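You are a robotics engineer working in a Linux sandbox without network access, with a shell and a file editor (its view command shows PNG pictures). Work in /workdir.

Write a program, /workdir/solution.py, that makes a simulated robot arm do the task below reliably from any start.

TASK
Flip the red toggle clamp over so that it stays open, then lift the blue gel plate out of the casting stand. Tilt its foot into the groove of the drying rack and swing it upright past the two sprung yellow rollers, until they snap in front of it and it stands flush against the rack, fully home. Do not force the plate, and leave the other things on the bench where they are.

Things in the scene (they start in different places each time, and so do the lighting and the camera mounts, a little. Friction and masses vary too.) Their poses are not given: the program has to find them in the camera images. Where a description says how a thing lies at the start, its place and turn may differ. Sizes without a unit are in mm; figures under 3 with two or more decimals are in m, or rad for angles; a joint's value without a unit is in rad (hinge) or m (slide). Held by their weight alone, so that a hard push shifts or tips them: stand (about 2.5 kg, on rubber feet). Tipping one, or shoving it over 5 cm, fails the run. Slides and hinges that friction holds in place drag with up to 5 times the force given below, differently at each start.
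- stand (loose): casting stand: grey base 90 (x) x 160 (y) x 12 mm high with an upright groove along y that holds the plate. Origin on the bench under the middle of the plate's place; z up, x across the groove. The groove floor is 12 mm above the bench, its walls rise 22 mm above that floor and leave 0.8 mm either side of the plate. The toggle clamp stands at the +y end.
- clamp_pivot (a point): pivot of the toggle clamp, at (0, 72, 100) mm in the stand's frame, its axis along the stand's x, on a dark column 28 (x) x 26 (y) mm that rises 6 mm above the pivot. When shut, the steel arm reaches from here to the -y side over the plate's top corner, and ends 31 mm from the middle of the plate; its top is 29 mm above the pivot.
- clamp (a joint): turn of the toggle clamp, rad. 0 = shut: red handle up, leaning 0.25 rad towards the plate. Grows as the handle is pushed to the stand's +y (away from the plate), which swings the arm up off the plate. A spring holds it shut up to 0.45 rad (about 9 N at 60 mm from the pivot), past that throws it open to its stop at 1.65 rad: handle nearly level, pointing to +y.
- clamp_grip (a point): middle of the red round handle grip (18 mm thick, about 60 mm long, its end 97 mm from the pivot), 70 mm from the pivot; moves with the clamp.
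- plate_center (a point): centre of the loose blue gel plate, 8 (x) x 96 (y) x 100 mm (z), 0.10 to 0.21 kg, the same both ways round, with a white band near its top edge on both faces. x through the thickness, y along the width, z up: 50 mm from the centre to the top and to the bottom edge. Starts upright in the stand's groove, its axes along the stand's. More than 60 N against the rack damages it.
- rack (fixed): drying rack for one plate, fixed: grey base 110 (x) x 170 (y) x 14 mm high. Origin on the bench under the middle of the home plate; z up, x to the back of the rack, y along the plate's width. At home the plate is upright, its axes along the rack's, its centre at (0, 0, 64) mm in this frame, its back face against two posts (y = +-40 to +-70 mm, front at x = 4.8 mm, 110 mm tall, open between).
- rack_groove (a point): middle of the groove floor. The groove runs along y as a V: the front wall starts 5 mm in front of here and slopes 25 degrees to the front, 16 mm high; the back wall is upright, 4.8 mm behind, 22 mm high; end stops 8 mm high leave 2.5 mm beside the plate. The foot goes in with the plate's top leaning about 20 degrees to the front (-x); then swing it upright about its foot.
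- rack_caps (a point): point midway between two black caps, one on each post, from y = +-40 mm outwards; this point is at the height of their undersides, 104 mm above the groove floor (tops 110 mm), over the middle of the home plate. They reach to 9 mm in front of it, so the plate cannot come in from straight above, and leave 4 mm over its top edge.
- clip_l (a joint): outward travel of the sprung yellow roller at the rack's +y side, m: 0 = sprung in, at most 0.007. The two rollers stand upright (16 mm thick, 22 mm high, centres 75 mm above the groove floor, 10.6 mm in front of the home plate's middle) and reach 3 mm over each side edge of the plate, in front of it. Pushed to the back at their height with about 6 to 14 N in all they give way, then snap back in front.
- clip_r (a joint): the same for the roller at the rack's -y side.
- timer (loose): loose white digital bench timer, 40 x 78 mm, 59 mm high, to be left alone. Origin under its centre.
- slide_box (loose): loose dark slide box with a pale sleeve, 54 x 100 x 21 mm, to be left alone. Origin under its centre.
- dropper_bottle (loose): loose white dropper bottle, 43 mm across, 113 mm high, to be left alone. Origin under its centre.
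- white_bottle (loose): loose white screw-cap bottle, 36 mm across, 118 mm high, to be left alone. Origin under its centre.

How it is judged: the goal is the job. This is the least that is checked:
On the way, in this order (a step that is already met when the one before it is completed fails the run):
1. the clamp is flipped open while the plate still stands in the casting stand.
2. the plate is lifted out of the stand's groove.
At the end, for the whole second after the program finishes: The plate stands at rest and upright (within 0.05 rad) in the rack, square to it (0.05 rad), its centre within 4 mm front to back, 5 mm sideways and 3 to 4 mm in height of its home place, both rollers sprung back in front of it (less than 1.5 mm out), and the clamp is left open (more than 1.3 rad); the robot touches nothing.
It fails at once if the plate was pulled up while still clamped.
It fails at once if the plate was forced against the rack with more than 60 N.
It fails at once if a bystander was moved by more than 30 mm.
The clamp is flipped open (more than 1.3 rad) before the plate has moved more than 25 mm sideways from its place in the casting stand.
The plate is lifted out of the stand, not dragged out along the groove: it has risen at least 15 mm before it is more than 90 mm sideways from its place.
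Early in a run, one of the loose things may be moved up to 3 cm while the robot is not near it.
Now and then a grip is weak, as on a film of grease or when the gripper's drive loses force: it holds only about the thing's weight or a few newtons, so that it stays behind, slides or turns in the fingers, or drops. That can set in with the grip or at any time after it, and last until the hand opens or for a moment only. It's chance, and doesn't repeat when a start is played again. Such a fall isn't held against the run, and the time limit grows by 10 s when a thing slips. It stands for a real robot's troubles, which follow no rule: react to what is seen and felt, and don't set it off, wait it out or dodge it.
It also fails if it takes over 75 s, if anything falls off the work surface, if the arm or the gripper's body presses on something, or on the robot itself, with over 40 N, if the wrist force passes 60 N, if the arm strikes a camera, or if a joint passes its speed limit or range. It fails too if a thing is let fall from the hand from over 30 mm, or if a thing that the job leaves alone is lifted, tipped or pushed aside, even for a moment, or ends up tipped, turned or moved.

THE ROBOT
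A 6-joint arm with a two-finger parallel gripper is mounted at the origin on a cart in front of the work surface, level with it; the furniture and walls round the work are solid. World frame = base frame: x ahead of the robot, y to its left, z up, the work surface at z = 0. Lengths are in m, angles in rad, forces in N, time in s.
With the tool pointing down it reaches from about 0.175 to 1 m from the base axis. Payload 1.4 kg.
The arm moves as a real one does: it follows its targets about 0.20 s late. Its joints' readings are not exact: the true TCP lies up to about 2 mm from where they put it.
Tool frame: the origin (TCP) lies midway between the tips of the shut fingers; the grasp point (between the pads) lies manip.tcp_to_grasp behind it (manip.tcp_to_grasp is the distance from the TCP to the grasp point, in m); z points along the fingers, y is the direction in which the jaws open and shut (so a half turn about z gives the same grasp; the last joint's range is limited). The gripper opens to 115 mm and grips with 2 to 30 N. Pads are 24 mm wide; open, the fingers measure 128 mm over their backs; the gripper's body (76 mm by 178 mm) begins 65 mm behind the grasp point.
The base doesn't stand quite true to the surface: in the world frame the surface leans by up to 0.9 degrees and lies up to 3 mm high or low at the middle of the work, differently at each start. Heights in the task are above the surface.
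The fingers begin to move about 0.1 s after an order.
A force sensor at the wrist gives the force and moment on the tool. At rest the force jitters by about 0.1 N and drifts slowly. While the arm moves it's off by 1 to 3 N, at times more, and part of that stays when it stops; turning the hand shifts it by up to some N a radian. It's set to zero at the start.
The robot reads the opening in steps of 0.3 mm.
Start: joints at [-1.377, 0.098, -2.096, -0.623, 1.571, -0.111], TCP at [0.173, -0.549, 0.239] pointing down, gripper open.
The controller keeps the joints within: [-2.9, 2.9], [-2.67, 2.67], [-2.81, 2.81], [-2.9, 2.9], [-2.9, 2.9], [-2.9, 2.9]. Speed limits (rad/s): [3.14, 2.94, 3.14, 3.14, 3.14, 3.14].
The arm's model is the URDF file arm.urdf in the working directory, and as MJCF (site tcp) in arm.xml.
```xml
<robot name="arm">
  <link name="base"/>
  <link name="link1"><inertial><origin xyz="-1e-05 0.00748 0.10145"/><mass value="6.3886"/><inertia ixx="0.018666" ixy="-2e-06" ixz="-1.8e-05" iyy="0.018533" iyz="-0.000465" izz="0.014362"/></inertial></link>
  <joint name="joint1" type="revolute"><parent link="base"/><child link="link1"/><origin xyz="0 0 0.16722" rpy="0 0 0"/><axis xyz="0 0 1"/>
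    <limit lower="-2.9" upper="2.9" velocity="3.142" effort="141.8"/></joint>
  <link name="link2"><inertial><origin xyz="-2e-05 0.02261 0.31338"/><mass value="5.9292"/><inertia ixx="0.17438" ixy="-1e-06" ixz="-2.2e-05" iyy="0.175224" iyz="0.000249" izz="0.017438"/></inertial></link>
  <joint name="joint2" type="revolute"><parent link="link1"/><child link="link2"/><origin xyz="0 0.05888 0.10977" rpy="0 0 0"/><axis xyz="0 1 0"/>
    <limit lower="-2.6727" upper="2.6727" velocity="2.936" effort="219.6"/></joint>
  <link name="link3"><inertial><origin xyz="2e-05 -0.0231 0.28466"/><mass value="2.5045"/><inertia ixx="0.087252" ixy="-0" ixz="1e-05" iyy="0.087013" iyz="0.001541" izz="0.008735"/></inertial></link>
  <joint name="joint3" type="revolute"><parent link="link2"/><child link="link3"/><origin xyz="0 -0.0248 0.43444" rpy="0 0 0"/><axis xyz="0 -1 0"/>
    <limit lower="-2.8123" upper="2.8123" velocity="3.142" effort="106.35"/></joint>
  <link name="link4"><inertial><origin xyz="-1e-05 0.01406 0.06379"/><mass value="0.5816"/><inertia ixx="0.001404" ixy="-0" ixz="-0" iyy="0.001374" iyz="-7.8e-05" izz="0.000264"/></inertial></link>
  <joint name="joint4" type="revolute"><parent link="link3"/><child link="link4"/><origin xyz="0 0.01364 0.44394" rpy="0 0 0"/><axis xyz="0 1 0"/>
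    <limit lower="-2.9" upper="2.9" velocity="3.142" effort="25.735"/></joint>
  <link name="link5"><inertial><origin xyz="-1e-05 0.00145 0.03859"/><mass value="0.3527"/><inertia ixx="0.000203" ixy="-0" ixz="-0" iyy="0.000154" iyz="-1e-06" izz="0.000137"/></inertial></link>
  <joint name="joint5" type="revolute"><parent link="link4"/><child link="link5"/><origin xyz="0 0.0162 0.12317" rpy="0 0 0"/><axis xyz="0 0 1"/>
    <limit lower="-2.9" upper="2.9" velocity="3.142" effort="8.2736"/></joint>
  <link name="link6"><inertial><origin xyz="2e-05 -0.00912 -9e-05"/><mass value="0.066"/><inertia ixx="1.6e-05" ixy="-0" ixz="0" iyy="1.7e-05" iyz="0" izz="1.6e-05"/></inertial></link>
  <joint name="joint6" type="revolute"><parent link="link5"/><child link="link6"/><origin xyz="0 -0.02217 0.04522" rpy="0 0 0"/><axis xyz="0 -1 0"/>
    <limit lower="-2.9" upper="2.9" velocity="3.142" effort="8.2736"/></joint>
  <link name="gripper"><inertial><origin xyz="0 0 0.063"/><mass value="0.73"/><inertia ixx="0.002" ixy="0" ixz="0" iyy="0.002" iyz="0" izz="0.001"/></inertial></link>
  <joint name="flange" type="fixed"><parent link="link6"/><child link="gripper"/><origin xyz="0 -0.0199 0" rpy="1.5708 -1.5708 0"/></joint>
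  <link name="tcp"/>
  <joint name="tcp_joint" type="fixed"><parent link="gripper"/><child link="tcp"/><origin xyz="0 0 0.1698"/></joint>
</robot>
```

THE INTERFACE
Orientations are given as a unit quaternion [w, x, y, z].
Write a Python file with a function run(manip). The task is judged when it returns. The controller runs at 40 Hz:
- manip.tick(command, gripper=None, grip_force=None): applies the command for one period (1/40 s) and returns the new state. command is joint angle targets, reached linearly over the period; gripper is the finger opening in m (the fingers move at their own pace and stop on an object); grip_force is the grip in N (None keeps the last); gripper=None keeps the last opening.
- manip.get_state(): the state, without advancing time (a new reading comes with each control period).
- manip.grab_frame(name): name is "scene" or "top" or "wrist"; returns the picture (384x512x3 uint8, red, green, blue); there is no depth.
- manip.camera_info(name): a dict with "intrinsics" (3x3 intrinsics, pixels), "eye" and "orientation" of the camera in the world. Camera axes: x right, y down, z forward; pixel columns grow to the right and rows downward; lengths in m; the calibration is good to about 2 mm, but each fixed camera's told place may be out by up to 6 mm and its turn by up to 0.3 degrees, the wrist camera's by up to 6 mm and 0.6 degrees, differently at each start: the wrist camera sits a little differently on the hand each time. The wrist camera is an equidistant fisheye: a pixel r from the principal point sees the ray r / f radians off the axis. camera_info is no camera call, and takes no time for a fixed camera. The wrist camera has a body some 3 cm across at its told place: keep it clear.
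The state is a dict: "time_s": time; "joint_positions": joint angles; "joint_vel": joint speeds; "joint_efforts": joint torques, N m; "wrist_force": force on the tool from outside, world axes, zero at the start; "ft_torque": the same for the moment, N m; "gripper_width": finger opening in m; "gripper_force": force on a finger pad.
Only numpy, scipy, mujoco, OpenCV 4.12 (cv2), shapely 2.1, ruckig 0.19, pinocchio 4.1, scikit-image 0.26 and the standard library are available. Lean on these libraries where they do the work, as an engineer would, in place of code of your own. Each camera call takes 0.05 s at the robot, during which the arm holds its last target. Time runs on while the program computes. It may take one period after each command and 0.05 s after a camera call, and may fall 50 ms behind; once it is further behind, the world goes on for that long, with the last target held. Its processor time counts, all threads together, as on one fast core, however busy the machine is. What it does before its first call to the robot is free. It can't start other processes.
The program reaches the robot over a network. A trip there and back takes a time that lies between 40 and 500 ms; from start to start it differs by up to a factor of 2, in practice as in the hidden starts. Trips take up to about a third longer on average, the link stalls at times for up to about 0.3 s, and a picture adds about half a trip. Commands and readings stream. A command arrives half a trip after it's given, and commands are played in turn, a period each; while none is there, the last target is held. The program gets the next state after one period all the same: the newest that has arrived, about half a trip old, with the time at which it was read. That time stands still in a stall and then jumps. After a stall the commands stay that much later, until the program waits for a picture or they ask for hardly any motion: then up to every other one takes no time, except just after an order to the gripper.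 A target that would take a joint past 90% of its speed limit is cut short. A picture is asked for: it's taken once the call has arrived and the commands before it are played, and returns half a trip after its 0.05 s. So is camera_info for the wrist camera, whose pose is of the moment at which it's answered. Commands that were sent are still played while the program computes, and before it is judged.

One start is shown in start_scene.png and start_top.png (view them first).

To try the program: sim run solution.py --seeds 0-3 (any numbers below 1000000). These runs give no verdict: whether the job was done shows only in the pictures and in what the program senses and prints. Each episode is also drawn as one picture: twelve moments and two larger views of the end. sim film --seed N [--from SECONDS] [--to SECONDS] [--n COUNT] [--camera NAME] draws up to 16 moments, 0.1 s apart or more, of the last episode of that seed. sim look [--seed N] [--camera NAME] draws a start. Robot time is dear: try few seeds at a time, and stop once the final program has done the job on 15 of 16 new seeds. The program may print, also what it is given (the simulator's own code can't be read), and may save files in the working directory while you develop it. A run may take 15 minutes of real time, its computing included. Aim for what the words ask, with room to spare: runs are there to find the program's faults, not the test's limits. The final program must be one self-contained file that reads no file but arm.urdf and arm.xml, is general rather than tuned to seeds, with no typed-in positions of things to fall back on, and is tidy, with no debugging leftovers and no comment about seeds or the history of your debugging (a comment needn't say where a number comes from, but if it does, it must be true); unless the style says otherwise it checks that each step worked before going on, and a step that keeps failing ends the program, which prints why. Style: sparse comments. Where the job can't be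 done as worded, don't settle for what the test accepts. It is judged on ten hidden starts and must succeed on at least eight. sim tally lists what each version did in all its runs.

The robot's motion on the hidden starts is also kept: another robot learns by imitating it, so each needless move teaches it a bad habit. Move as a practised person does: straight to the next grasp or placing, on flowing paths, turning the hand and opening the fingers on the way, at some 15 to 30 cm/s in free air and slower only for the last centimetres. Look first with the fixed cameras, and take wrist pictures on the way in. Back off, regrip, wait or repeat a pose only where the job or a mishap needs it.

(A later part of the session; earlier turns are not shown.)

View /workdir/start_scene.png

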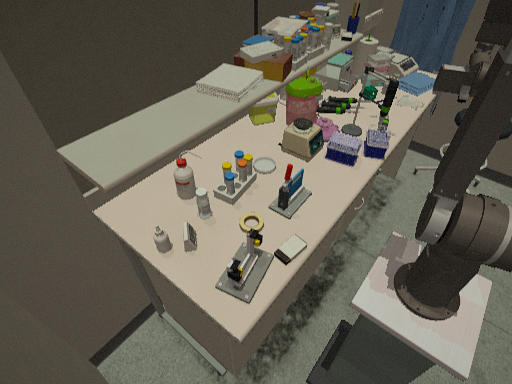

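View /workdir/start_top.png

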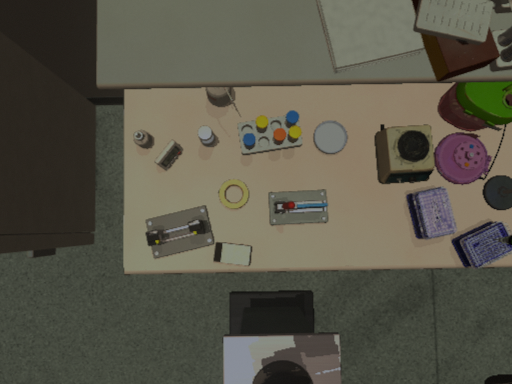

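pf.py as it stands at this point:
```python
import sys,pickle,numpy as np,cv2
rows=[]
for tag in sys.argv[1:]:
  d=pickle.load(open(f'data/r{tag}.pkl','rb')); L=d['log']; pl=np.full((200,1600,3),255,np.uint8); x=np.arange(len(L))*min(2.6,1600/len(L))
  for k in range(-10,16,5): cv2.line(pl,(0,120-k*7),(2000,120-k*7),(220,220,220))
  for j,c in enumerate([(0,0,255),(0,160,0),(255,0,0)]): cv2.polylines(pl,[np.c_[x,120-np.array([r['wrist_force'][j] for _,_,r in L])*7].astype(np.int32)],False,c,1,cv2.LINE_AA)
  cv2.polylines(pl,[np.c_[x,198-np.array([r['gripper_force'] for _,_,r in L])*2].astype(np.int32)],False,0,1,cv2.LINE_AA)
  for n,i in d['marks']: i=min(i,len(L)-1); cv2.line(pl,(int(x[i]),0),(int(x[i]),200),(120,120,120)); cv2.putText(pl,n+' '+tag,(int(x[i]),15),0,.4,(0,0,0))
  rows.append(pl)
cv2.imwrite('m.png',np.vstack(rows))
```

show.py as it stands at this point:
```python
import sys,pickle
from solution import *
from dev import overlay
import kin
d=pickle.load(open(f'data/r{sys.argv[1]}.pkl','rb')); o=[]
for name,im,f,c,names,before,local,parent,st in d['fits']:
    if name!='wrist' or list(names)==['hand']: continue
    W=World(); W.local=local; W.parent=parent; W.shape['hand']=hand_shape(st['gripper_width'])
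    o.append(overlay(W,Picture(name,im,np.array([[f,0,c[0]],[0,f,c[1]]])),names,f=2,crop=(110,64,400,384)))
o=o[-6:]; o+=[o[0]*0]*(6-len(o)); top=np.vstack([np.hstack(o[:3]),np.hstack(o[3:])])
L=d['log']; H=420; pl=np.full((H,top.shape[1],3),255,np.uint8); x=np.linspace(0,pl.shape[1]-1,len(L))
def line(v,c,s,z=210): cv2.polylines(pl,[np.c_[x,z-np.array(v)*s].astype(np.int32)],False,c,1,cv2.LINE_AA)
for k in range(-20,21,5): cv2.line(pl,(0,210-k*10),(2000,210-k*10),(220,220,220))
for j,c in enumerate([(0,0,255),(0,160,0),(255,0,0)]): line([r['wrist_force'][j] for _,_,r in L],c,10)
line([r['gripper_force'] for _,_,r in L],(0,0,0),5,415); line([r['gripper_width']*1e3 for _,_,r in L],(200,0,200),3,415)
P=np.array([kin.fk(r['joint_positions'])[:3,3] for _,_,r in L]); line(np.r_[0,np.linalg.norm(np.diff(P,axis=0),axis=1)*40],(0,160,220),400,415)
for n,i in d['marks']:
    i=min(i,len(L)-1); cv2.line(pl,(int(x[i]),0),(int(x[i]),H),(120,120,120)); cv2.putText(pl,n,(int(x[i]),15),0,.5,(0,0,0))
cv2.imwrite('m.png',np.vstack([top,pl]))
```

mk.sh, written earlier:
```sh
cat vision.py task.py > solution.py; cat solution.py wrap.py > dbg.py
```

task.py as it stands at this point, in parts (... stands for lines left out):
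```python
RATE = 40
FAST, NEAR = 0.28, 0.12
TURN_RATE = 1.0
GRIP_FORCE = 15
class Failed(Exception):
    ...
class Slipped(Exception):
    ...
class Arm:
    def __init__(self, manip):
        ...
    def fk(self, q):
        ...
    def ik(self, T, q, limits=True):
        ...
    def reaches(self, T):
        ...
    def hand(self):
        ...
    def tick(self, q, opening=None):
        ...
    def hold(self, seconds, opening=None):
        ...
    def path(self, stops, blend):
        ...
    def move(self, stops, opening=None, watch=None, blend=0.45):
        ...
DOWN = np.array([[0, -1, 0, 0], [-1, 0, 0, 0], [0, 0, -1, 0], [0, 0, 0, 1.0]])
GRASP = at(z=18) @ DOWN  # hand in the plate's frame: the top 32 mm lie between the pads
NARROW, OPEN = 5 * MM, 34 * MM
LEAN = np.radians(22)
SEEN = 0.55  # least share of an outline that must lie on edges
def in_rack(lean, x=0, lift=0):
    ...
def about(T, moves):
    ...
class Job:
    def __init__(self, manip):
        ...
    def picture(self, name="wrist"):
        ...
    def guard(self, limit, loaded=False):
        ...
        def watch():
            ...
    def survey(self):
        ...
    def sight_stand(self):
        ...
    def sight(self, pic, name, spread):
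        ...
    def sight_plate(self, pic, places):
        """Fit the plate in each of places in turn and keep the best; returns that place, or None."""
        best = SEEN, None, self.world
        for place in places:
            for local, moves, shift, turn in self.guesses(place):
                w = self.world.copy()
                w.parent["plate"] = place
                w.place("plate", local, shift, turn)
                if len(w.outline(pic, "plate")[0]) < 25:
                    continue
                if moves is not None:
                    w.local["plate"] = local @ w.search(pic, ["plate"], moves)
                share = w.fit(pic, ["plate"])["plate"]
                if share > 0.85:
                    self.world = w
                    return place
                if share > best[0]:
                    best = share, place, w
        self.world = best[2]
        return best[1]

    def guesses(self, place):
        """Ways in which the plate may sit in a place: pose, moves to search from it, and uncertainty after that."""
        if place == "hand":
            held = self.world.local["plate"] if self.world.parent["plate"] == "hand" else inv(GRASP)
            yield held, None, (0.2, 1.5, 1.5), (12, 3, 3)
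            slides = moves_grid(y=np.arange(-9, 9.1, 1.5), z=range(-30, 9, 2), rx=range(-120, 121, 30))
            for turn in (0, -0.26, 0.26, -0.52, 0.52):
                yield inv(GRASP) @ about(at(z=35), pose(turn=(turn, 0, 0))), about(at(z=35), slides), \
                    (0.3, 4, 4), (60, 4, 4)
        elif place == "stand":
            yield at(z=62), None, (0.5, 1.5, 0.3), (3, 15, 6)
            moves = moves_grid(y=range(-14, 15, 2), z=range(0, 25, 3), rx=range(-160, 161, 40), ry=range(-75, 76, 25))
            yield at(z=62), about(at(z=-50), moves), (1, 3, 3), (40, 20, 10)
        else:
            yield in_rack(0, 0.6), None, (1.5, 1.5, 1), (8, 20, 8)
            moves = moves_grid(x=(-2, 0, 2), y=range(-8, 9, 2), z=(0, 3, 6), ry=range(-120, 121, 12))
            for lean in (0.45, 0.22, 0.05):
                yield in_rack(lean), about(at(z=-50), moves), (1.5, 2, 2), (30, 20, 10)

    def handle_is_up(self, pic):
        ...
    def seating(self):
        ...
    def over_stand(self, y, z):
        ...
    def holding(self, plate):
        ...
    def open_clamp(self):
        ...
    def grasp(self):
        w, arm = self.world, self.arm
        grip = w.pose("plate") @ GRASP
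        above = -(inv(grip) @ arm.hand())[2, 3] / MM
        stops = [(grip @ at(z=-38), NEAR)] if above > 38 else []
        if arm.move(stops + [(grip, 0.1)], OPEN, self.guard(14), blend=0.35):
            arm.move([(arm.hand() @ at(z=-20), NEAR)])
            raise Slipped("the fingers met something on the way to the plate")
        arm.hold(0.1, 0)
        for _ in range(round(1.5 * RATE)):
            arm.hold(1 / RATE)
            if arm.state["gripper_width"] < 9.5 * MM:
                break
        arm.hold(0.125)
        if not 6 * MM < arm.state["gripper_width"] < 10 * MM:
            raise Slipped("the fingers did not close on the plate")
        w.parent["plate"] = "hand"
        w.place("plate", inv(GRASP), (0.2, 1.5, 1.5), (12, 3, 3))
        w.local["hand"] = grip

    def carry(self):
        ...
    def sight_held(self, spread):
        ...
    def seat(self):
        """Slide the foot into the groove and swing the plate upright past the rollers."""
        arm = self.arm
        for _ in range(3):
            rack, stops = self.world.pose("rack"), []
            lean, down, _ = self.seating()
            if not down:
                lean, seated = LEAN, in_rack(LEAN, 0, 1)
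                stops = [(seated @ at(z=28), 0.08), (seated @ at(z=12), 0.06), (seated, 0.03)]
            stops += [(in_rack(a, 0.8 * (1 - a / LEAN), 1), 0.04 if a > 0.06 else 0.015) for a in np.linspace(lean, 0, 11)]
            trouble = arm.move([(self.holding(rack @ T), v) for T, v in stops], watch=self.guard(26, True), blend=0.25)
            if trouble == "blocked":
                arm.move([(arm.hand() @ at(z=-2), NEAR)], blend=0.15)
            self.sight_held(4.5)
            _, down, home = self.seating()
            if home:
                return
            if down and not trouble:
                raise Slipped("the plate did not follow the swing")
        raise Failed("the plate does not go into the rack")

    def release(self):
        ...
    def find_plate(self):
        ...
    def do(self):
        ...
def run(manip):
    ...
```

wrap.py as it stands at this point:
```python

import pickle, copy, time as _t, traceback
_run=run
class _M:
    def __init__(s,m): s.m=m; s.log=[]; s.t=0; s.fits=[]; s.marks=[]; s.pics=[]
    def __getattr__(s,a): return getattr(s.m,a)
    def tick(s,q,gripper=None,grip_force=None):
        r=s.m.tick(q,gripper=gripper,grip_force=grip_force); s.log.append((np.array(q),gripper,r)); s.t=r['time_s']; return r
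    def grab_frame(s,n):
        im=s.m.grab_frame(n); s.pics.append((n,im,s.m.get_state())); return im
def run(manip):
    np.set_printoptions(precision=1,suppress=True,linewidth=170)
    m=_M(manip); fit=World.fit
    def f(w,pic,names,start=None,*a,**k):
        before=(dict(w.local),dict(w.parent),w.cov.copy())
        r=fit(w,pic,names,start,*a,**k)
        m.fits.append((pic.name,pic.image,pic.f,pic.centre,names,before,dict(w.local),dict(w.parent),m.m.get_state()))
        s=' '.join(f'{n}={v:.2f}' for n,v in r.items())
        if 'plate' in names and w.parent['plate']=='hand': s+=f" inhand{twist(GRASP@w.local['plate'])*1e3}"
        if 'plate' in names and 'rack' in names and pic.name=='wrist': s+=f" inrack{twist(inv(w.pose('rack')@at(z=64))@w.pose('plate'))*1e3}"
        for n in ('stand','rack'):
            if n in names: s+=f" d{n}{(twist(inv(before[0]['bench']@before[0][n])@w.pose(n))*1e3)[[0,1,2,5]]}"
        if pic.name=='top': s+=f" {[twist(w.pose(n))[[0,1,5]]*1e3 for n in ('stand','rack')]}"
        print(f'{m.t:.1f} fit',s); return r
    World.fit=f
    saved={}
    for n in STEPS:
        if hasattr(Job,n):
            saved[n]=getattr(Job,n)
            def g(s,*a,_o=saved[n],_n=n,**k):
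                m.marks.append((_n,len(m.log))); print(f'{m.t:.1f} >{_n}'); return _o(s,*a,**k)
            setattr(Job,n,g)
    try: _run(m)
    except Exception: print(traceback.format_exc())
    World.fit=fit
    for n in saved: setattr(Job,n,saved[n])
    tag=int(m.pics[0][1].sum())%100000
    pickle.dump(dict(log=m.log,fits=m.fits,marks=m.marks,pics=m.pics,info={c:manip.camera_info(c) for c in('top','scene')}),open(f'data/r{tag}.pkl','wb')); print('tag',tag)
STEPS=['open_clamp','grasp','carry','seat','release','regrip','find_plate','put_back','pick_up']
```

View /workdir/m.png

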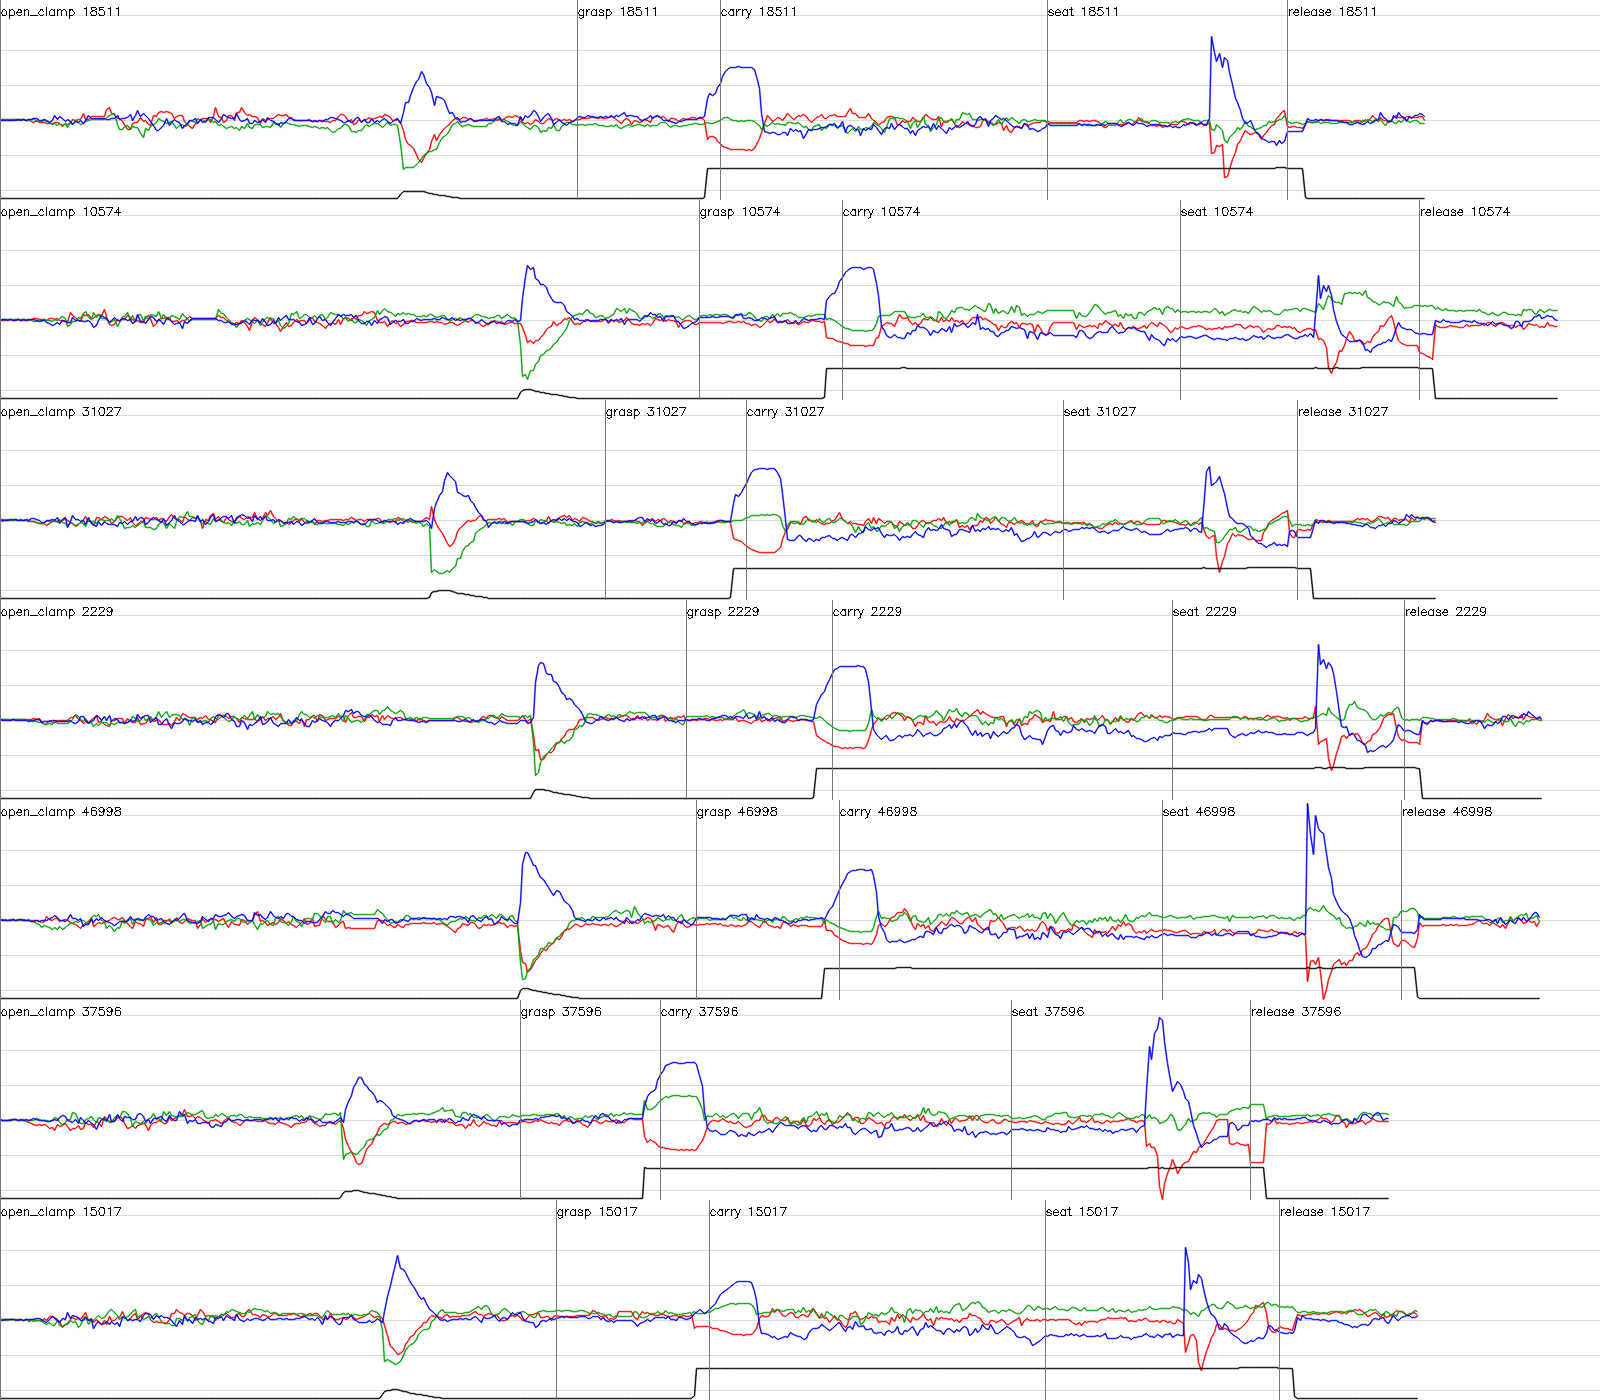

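```bash
cd /workdir; python - <<'E'
s=open('task.py').read()
def rep(a,b):
    global s
    assert s.count(a)==1,a
    s=s.replace(a,b)
rep('''                w.parent["plate"] = place
                w.place("plate", local, shift, turn)
''','''                w.parent["plate"] = place
                if local is None:
                    w.loosen("plate", shift, turn)
                else:
                    w.place("plate", local, shift, turn)
''')
rep('''w.fit(pic, ["plate"])["plate"]''','''w.fit(pic, ["plate"], reaches=(6, 5, 4, 3, 2, 2))["plate"]''')
rep('''            held = self.world.local["plate"] if self.world.parent["plate"] == "hand" else inv(GRASP)
            yield held, None, (0.2, 1.5, 1.5), (12, 3, 3)
''','''            yield None, None, (0.1, 1, 1.5), (10, 2, 1.5)
''')
rep('''(0.3, 4, 4), (60, 4, 4)''','''(0.15, 5, 8), (60, 3, 3)''')
rep('''w.place("plate", inv(GRASP), (0.2, 1.5, 1.5), (12, 3, 3))''','''w.place("plate", inv(GRASP), (0.05, 4, 8) if lifting else (0.05, 1, 1), (25, 1.5, 1.5))''')
rep('''        grip = w.pose("plate") @ GRASP
''','''        grip, lifting = w.pose("plate") @ GRASP, w.parent["plate"] == "stand"
''')
rep("in_rack(LEAN, 0, 1)","in_rack(LEAN, -1, 1.3)")
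rep("in_rack(a, 0.8 * (1 - a / LEAN), 1)","in_rack(a, 0.4 - 1.4 * a / LEAN, 1.3)")
rep('''            if down and not trouble:
''','''            if down:
''')
rep('''        if not 6 * MM < arm.state["gripper_width"] < 10 * MM:
            raise Slipped("the fingers did not close on the plate")
''','''        if not 6 * MM < arm.state["gripper_width"] < 10 * MM:
            raise Slipped("the fingers did not close on the plate")
''')
open('task.py','w').write(s)
s=open('wrap.py').read()
rep("print(f'{m.t:.1f} fit',s); return r","m.lines.append(f'{m.t:.1f} fit {s}'); return r")
rep("print(f'{m.t:.1f} >{_n}')","m.lines.append(f'{m.t:.1f} >{_n}')")
rep("s.pics=[]","s.pics=[]; s.lines=[]")
rep("    tag=int(","""    k=dict(m.marks[::-1]); g=np.array([r['gripper_force'] for _,_,r in m.log[k.get('carry',0):k.get('release',len(m.log))]])
    odd=len(m.fits)!=11 or len(m.marks)!=5
    print('\\n'.join(l for l in m.lines if odd or ('inhand' in l or 'plate' in l and 'hand=' in l))); print('min grip',g.min().round(1) if len(g) else None)
    tag=int(""")
open('wrap.py','w').write(s)
E
sh mk.sh; sim run dbg.py --seeds 15-26 | grep -v drawn
```

```text
seed 15: ran (18.05 s, 0.56 s of it while the program computed)
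  peaks (forces smoothed over 0.04 s; joint_speed as a share of its limit): {'wrist_N': 12.74, 'joint_speed': 0.44}
  printed:
    done: the plate is home in the rack
    4.3 fit stand=0.98 plate=0.99 hand=0.98 dstand[  3.3   1.1  -2.7 -12.9]
    12.3 fit plate=1.00 inhand[ 0.   0.2 -0.2  3.8 -1.3  0. ]
    14.9 fit plate=0.96 inhand[-0.   0.2 -0.2  2.7  1.2  0.3]
    min grip 14.9
    tag 74233
seed 16: ran (16.94 s, 0.58 s of it while the program computed)
  peaks (forces smoothed over 0.04 s; joint_speed as a share of its limit): {'wrist_N': 8.98, 'joint_speed': 0.35}
  printed:
    done: the plate is home in the rack
    3.2 fit stand=0.97 plate=0.99 hand=0.95 dstand[  5.7   6.    0.3 -21.1]
    11.1 fit plate=1.00 inhand[-0.  -0.1 -2.6 -9.4 -0.1 -1.2]
    13.8 fit plate=0.97 inhand[ -0.   -0.1  -2.2 -10.2   2.8  -0.4]
    min grip 14.8
    tag 28204
seed 17: ran (17.75 s, 0.58 s of it while the program computed)
  peaks (forces smoothed over 0.04 s; joint_speed as a share of its limit): {'wrist_N': 13.3, 'joint_speed': 0.48}
  printed:
    done: the plate is home in the rack
    4.1 fit stand=0.93 plate=0.99 hand=1.00 dstand[ 7.2 -3.1 -0.2 -6.3]
    11.9 fit plate=1.00 inhand[ 0.   0.6 -2.2  3.2 -0.6 -0.3]
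    14.6 fit plate=0.96 inhand[-0.1  0.7 -3.7  4.5  1.6 -0.2]
    min grip 14.9
    tag 35630
seed 18: ran (16.51 s, 0.62 s of it while the program computed)
  peaks (forces smoothed over 0.04 s; joint_speed as a share of its limit): {'wrist_N': 11.56, 'joint_speed': 0.41}
  printed:
    done: the plate is home in the rack
    3.0 fit stand=0.98 plate=1.00 hand=1.00 dstand[  1.8  -4.7   0.2 -12.3]
    10.9 fit plate=1.00 inhand[-0.   0.  -2.2 -3.8  0.9 -1.3]
    13.3 fit plate=0.95 inhand[-0.   0.  -2.4 -4.3  2.5 -0.7]
    min grip 14.9
    tag 16653
seed 19: ran (16.7 s, 0.49 s of it while the program computed)
  peaks (forces smoothed over 0.04 s; joint_speed as a share of its limit): {'wrist_N': 11.55, 'joint_speed': 0.36}
  printed:
    done: the plate is home in the rack
    3.2 fit stand=1.00 plate=0.99 hand=0.98 dstand[  1.5  -6.2  -2.3 -24.5]
    11.0 fit plate=1.00 inhand[ 0.   0.6 -2.2  1.7 -1.2 -0.6]
    13.5 fit plate=0.96 inhand[-0.   0.5 -2.   2.3  0.  -0.3]
    min grip 14.8
    tag 41976
seed 20: ran (16.49 s, 0.53 s of it while the program computed)
  peaks (forces smoothed over 0.04 s; joint_speed as a share of its limit): {'wrist_N': 10.62, 'joint_speed': 0.38}
  printed:
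    done: the plate is home in the rack
    3.1 fit stand=0.85 plate=1.00 hand=1.00 dstand[  4.6   6.6  -1.5 -20.2]
    10.8 fit plate=0.98 inhand[-0.   0.1 -2.8 -0.6  0.2 -0.7]
    13.4 fit plate=0.94 inhand[-0.   0.1 -2.9 -0.9  1.4 -0.5]
    min grip 14.9
    tag 65822
seed 21: ran (17.18 s, 0.57 s of it while the program computed)
  peaks (forces smoothed over 0.04 s; joint_speed as a share of its limit): {'wrist_N': 12.07, 'joint_speed': 0.39}
  printed:
    done: the plate is home in the rack
    3.7 fit stand=0.95 plate=1.00 hand=1.00 dstand[-2.7 -6.8 -0.6 -6.6]
    11.4 fit plate=0.99 inhand[ 0.  -0.7 -5.4 -1.2 -1.4  0.2]
    14.0 fit plate=0.95 inhand[-0.  -0.7 -5.4  0.4  0.2  0.3]
    min grip 10.8
    tag 27509
seed 22: ran (16.81 s, 0.58 s of it while the program computed)
  peaks (forces smoothed over 0.04 s; joint_speed as a share of its limit): {'wrist_N': 9.37, 'joint_speed': 0.36}
  printed:
    done: the plate is home in the rack
    3.3 fit stand=0.97 plate=0.99 hand=1.00 dstand[ 2.6  2.7 -2.7 -9.4]
    11.2 fit plate=0.98 inhand[ 0.   0.5 -0.7 -4.3 -0.9 -0.9]
    13.7 fit plate=0.93 inhand[-0.   0.5 -1.1 -4.5 -0.1 -0.6]
    min grip 14.9
    tag 53103
seed 23: ran (17.4 s, 0.56 s of it while the program computed)
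  peaks (forces smoothed over 0.04 s; joint_speed as a share of its limit): {'wrist_N': 12.2, 'joint_speed': 0.43}
  printed:
    done: the plate is home in the rack
    3.9 fit stand=1.00 plate=1.00 hand=1.00 dstand[0.9 3.1 0.6 1.8]
    11.7 fit plate=0.99 inhand[-0.  -0.5 -1.8  2.2 -0.6 -0.7]
    14.2 fit plate=0.94 inhand[-0.  -0.5 -1.8  3.   1.7 -0.5]
    min grip 14.9
    tag 26424
seed 24: ran (16.56 s, 0.62 s of it while the program computed)
  peaks (forces smoothed over 0.04 s; joint_speed as a share of its limit): {'wrist_N': 10.27, 'joint_speed': 0.32}
  printed:
    done: the plate is home in the rack
    3.1 fit stand=0.92 plate=0.99 hand=0.99 dstand[  7.5  -5.9  -2.  -17.2]
    10.9 fit plate=1.00 inhand[ 0.   0.6 -2.3  1.8 -0.7  0.1]
    13.5 fit plate=0.95 inhand[-0.   0.6 -2.2  1.8  0.   0.4]
    min grip 14.9
    tag 96716
seed 25: ran (17.89 s, 0.53 s of it while the program computed)
  peaks (forces smoothed over 0.04 s; joint_speed as a share of its limit): {'wrist_N': 10.83, 'joint_speed': 0.41}
  printed:
    done: the plate is home in the rack
    4.2 fit stand=0.92 plate=1.00 hand=1.00 dstand[ 5.3  3.7 -0.4 -2.1]
    12.2 fit plate=0.99 inhand[ 0.  -0.  -2.3  5.  -1.4  0.4]
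    14.7 fit plate=0.97 inhand[ 0.  -0.  -2.3  5.  -0.8  0.6]
    min grip 14.9
    tag 56864
seed 26: ran (17.02 s, 0.58 s of it while the program computed)
  peaks (forces smoothed over 0.04 s; joint_speed as a share of its limit): {'wrist_N': 12.44, 'joint_speed': 0.39}
  printed:
    done: the plate is home in the rack
    3.7 fit stand=1.00 plate=0.99 hand=1.00 dstand[ 5.8 -4.5 -3.8 -9.5]
    11.3 fit plate=0.99 inhand[ 0.   0.1 -1.7  4.1 -0.7 -0.5]
    13.9 fit plate=0.94 inhand[-0.   0.1 -1.5  2.1  1.2  0.1]
    min grip 14.9
    tag 74685
12 run
```

```bash
cd /workdir; cat > inj.py <<'E'

_tick=_M.tick
def _faulty(s,q,gripper=None,grip_force=None):
    ph,i0=s.marks[-1] if s.marks else ('',0); k=len(s.log)-i0; first=[n for n,_ in s.marks].count(ph)==1
    if FAULT=='behind' and ph=='carry' and first: gripper={0:.0105,40:0}.get(k,gripper)
    if FAULT=='weak':
        if ph=='carry' and first and k==30: s.weak=True
        if gripper and gripper>.02: s.weak=False
        if getattr(s,'weak',False): grip_force=2
    if FAULT=='groove' and ph=='seat' and first: gripper={24:.0105,40:0}.get(k,gripper)
    if FAULT=='slide' and ph=='carry' and first: gripper={40:.0086,43:0}.get(k,gripper)
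    if FAULT=='drop' and ph=='carry' and first: gripper={DROP:.0105,DROP+12:0}.get(k,gripper)
    return _tick(s,q,gripper,grip_force)
_M.tick=_faulty
_sv=Job.survey
def _moved(s):
    _sv(s); s.world.local['stand']=s.world.local['stand']@pose(SHIFT[:3],(0,0,SHIFT[3]))
Job.survey=_moved
E
t(){ (cat dbg.py; echo "FAULT='$1'; SHIFT=($3); DROP=${4:-60}"; cat inj.py) > fault.py; sim run fault.py --seeds $2; }
t behind 30 .03,0,0,.1; t weak 31 -.022,.022,0,-.1; t groove 32 0,-.03,0,0; t slide 33 -.03,0,0,0
```

```text
seed 30: ran (22.92 s, 0.66 s of it while the program computed)
  peaks (forces smoothed over 0.04 s; joint_speed as a share of its limit): {'wrist_N': 11.42, 'joint_speed': 0.49}
  printed:
    the plate left the fingers
    done: the plate is home in the rack
    0.0 fit stand=0.98 plate=0.82 rack=0.75 dstand[ -1.3   2.1   0.8 -20.6] drack[ 0.6  0.4  2.3 -4.4] [array([426.6, 301.9,  54.4]), array([ 472.6,  -27.7, -229.4])]
    0.0 >open_clamp
    4.3 fit hand=0.97
    4.3 fit stand=0.94 plate=0.74 hand=0.95 dstand[ -19.8    8.4   -5.  -110.1]
    7.4 fit stand=1.00 dstand[-0.5 -0.7  0.1  1.3]
    7.4 fit plate=1.00
    7.4 >grasp
    9.0 >carry
    10.4 >find_plate
    12.2 fit stand=0.98 dstand[0.4 0.3 0.2 0.1]
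    12.2 fit plate=1.00
    12.2 >grasp
    13.9 >carry
    17.0 fit rack=0.83 drack[ 11.7   4.5   1.4 -11.6]
    17.0 fit plate=0.99 inhand[ 0.  -0.8 -2.6 -3.2 -0.1 -0.2]
    17.0 >seat
    19.7 fit rack=0.80 drack[-1.7  0.3 -1.3  1.5]
    19.7 fit plate=0.95 inhand[-0.  -0.8 -2.4 -2.7  0.9  0.4]
    19.7 >release
    21.4 fit rack=0.88 drack[-0.5 -0.2 -0.7 -1.1]
    21.4 fit plate=0.99
    min grip 0.0
    tag 99438
seed 30 drawn, picture: /workdir/pics/film_30_30.png
1 run
seed 31: ran (16.59 s, 0.53 s of it while the program computed)
  peaks (forces smoothed over 0.04 s; joint_speed as a share of its limit): {'wrist_N': 8.57, 'joint_speed': 0.3}
  printed:
    done: the plate is home in the rack
    3.1 fit stand=0.88 plate=1.00 hand=0.99 dstand[ 21.6 -21.3  -2.1  88.9]
    10.8 fit plate=1.00 inhand[ 0.   0.5 -1.7 -2.1 -1.5 -1. ]
    13.4 fit plate=0.90 inhand[-0.   0.5 -1.2 -2.6  1.3 -0.3]
    min grip 1.0
    tag 46958
seed 31 drawn, picture: /workdir/pics/film_31_31.png
1 run
seed 32: ran (22.99 s, 1.0 s of it while the program computed)
  peaks (forces smoothed over 0.04 s; joint_speed as a share of its limit): {'wrist_N': 30.95, 'joint_speed': 0.38}
  printed:
    the plate did not follow the swing
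    the plate did not follow the swing
    done: the plate is home in the rack
    0.0 fit stand=0.99 plate=0.86 rack=0.74 dstand[  1.1   1.    2.5 -22.5] drack[-4.3  0.9  3.3 30.2] [array([ 529.2, -107.1,  -97.5]), array([483.7, 224.6, 105.2])]
    0.0 >open_clamp
    3.1 fit hand=0.99
    3.1 fit stand=0.73 plate=0.99 hand=0.99 dstand[  4.4  22.3  -1.5 -24. ]
    6.2 fit stand=0.98 dstand[-0.4 -2.6  0.5  2.4]
    6.2 fit plate=1.00
    6.2 >grasp
    7.9 >carry
    11.1 fit rack=0.84 drack[  1.1 -12.   -1.3 -11.4]
    11.1 fit plate=0.98 inhand[ 0.   0.3 -2.  -2.1 -1.  -0.5]
    11.1 >seat
    13.1 fit rack=0.76 drack[-0.6 -0.2 -0.1 -1.5]
    13.1 fit plate=0.99 inhand[-0.1 -1.  -5.1 -2.1 -0.7 -1.5]
    13.1 >find_plate
    13.9 fit rack=0.76 drack[-0.6  0.  -0.6  0.9]
    13.9 fit plate=0.22
    13.9 fit plate=0.76
    13.9 fit plate=0.17
    13.9 fit plate=0.21
    13.9 >grasp
    15.2 >seat
    16.1 fit rack=0.80 drack[ 0.3  0.1  0.3 -0.3]
    16.1 fit plate=0.98 inhand[-0.1  0.5 -2.7  0.1 -1.1 -1.2]
    16.1 >find_plate
    16.9 fit rack=0.82 drack[-0.2 -0.1 -0.   0.4]
    16.9 fit plate=0.22
    16.9 fit plate=0.98
    16.9 >grasp
    18.1 >seat
    19.9 fit rack=0.74 drack[-0.2  0.2 -0.4 -0.1]
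    19.9 fit plate=0.93 inhand[-0.   0.  -1.9 -3.8 -1.9  0.2]
    19.9 >release
    21.4 fit rack=0.86 drack[-1.  -0.3  0.2 -0.7]
    21.4 fit plate=0.98
    min grip 0.0
    tag 80426
seed 32 drawn, picture: /workdir/pics/film_32_32.png
1 run
seed 33: ran (16.22 s, 0.74 s of it while the program computed)
  peaks (forces smoothed over 0.04 s; joint_speed as a share of its limit): {'wrist_N': 10.71, 'joint_speed': 0.25}
  printed:
    the plate left the fingers
    stopped: the plate has fallen and is in neither the stand nor the rack
    0.0 fit stand=0.92 plate=0.99 rack=0.73 dstand[ 2.5 -0.9  0.5 14.8] drack[ -1.2   0.8   1.9 -55.1] [array([ 558.3,  -97.2, -135.2]), array([542.7, 260.7,  19.9])]
    0.0 >open_clamp
    3.2 fit hand=1.00
    3.2 fit stand=0.93 plate=1.00 hand=1.00 dstand[ 31.1   1.9  -2.1 -20.2]
    6.2 fit stand=0.99 dstand[-0.3 -0.2  0.6 -2.9]
    6.2 fit plate=1.00
    6.2 >grasp
    7.9 >carry
    9.3 >find_plate
    11.3 fit stand=0.99 dstand[0.8 0.1 0.2 0. ]
    11.3 fit plate=0.00
    11.3 fit plate=0.00
    14.6 fit rack=0.87 drack[-2.6  1.2 -2.7 -4.2]
    14.6 fit plate=0.13
    14.6 fit plate=0.02
    14.6 fit plate=0.41
    14.6 fit plate=0.15
    min grip 0.0
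    tag 99744
seed 33 drawn, picture: /workdir/pics/film_33_33.png
1 run
```

```bash
cd /workdir; python pf.py 99438 46958 80426 99744; cp m.png z1.png; sed -i 's/^o=o\[-6:\]/a=int(sys.argv[2]) if len(sys.argv)>2 else max(0,len(o)-6); o=o[a:a+6]/' show.py; python show.py 80426 5
```

View /workdir/z1.png

View /workdir/m.png

View /workdir/pics/film_33_33.png

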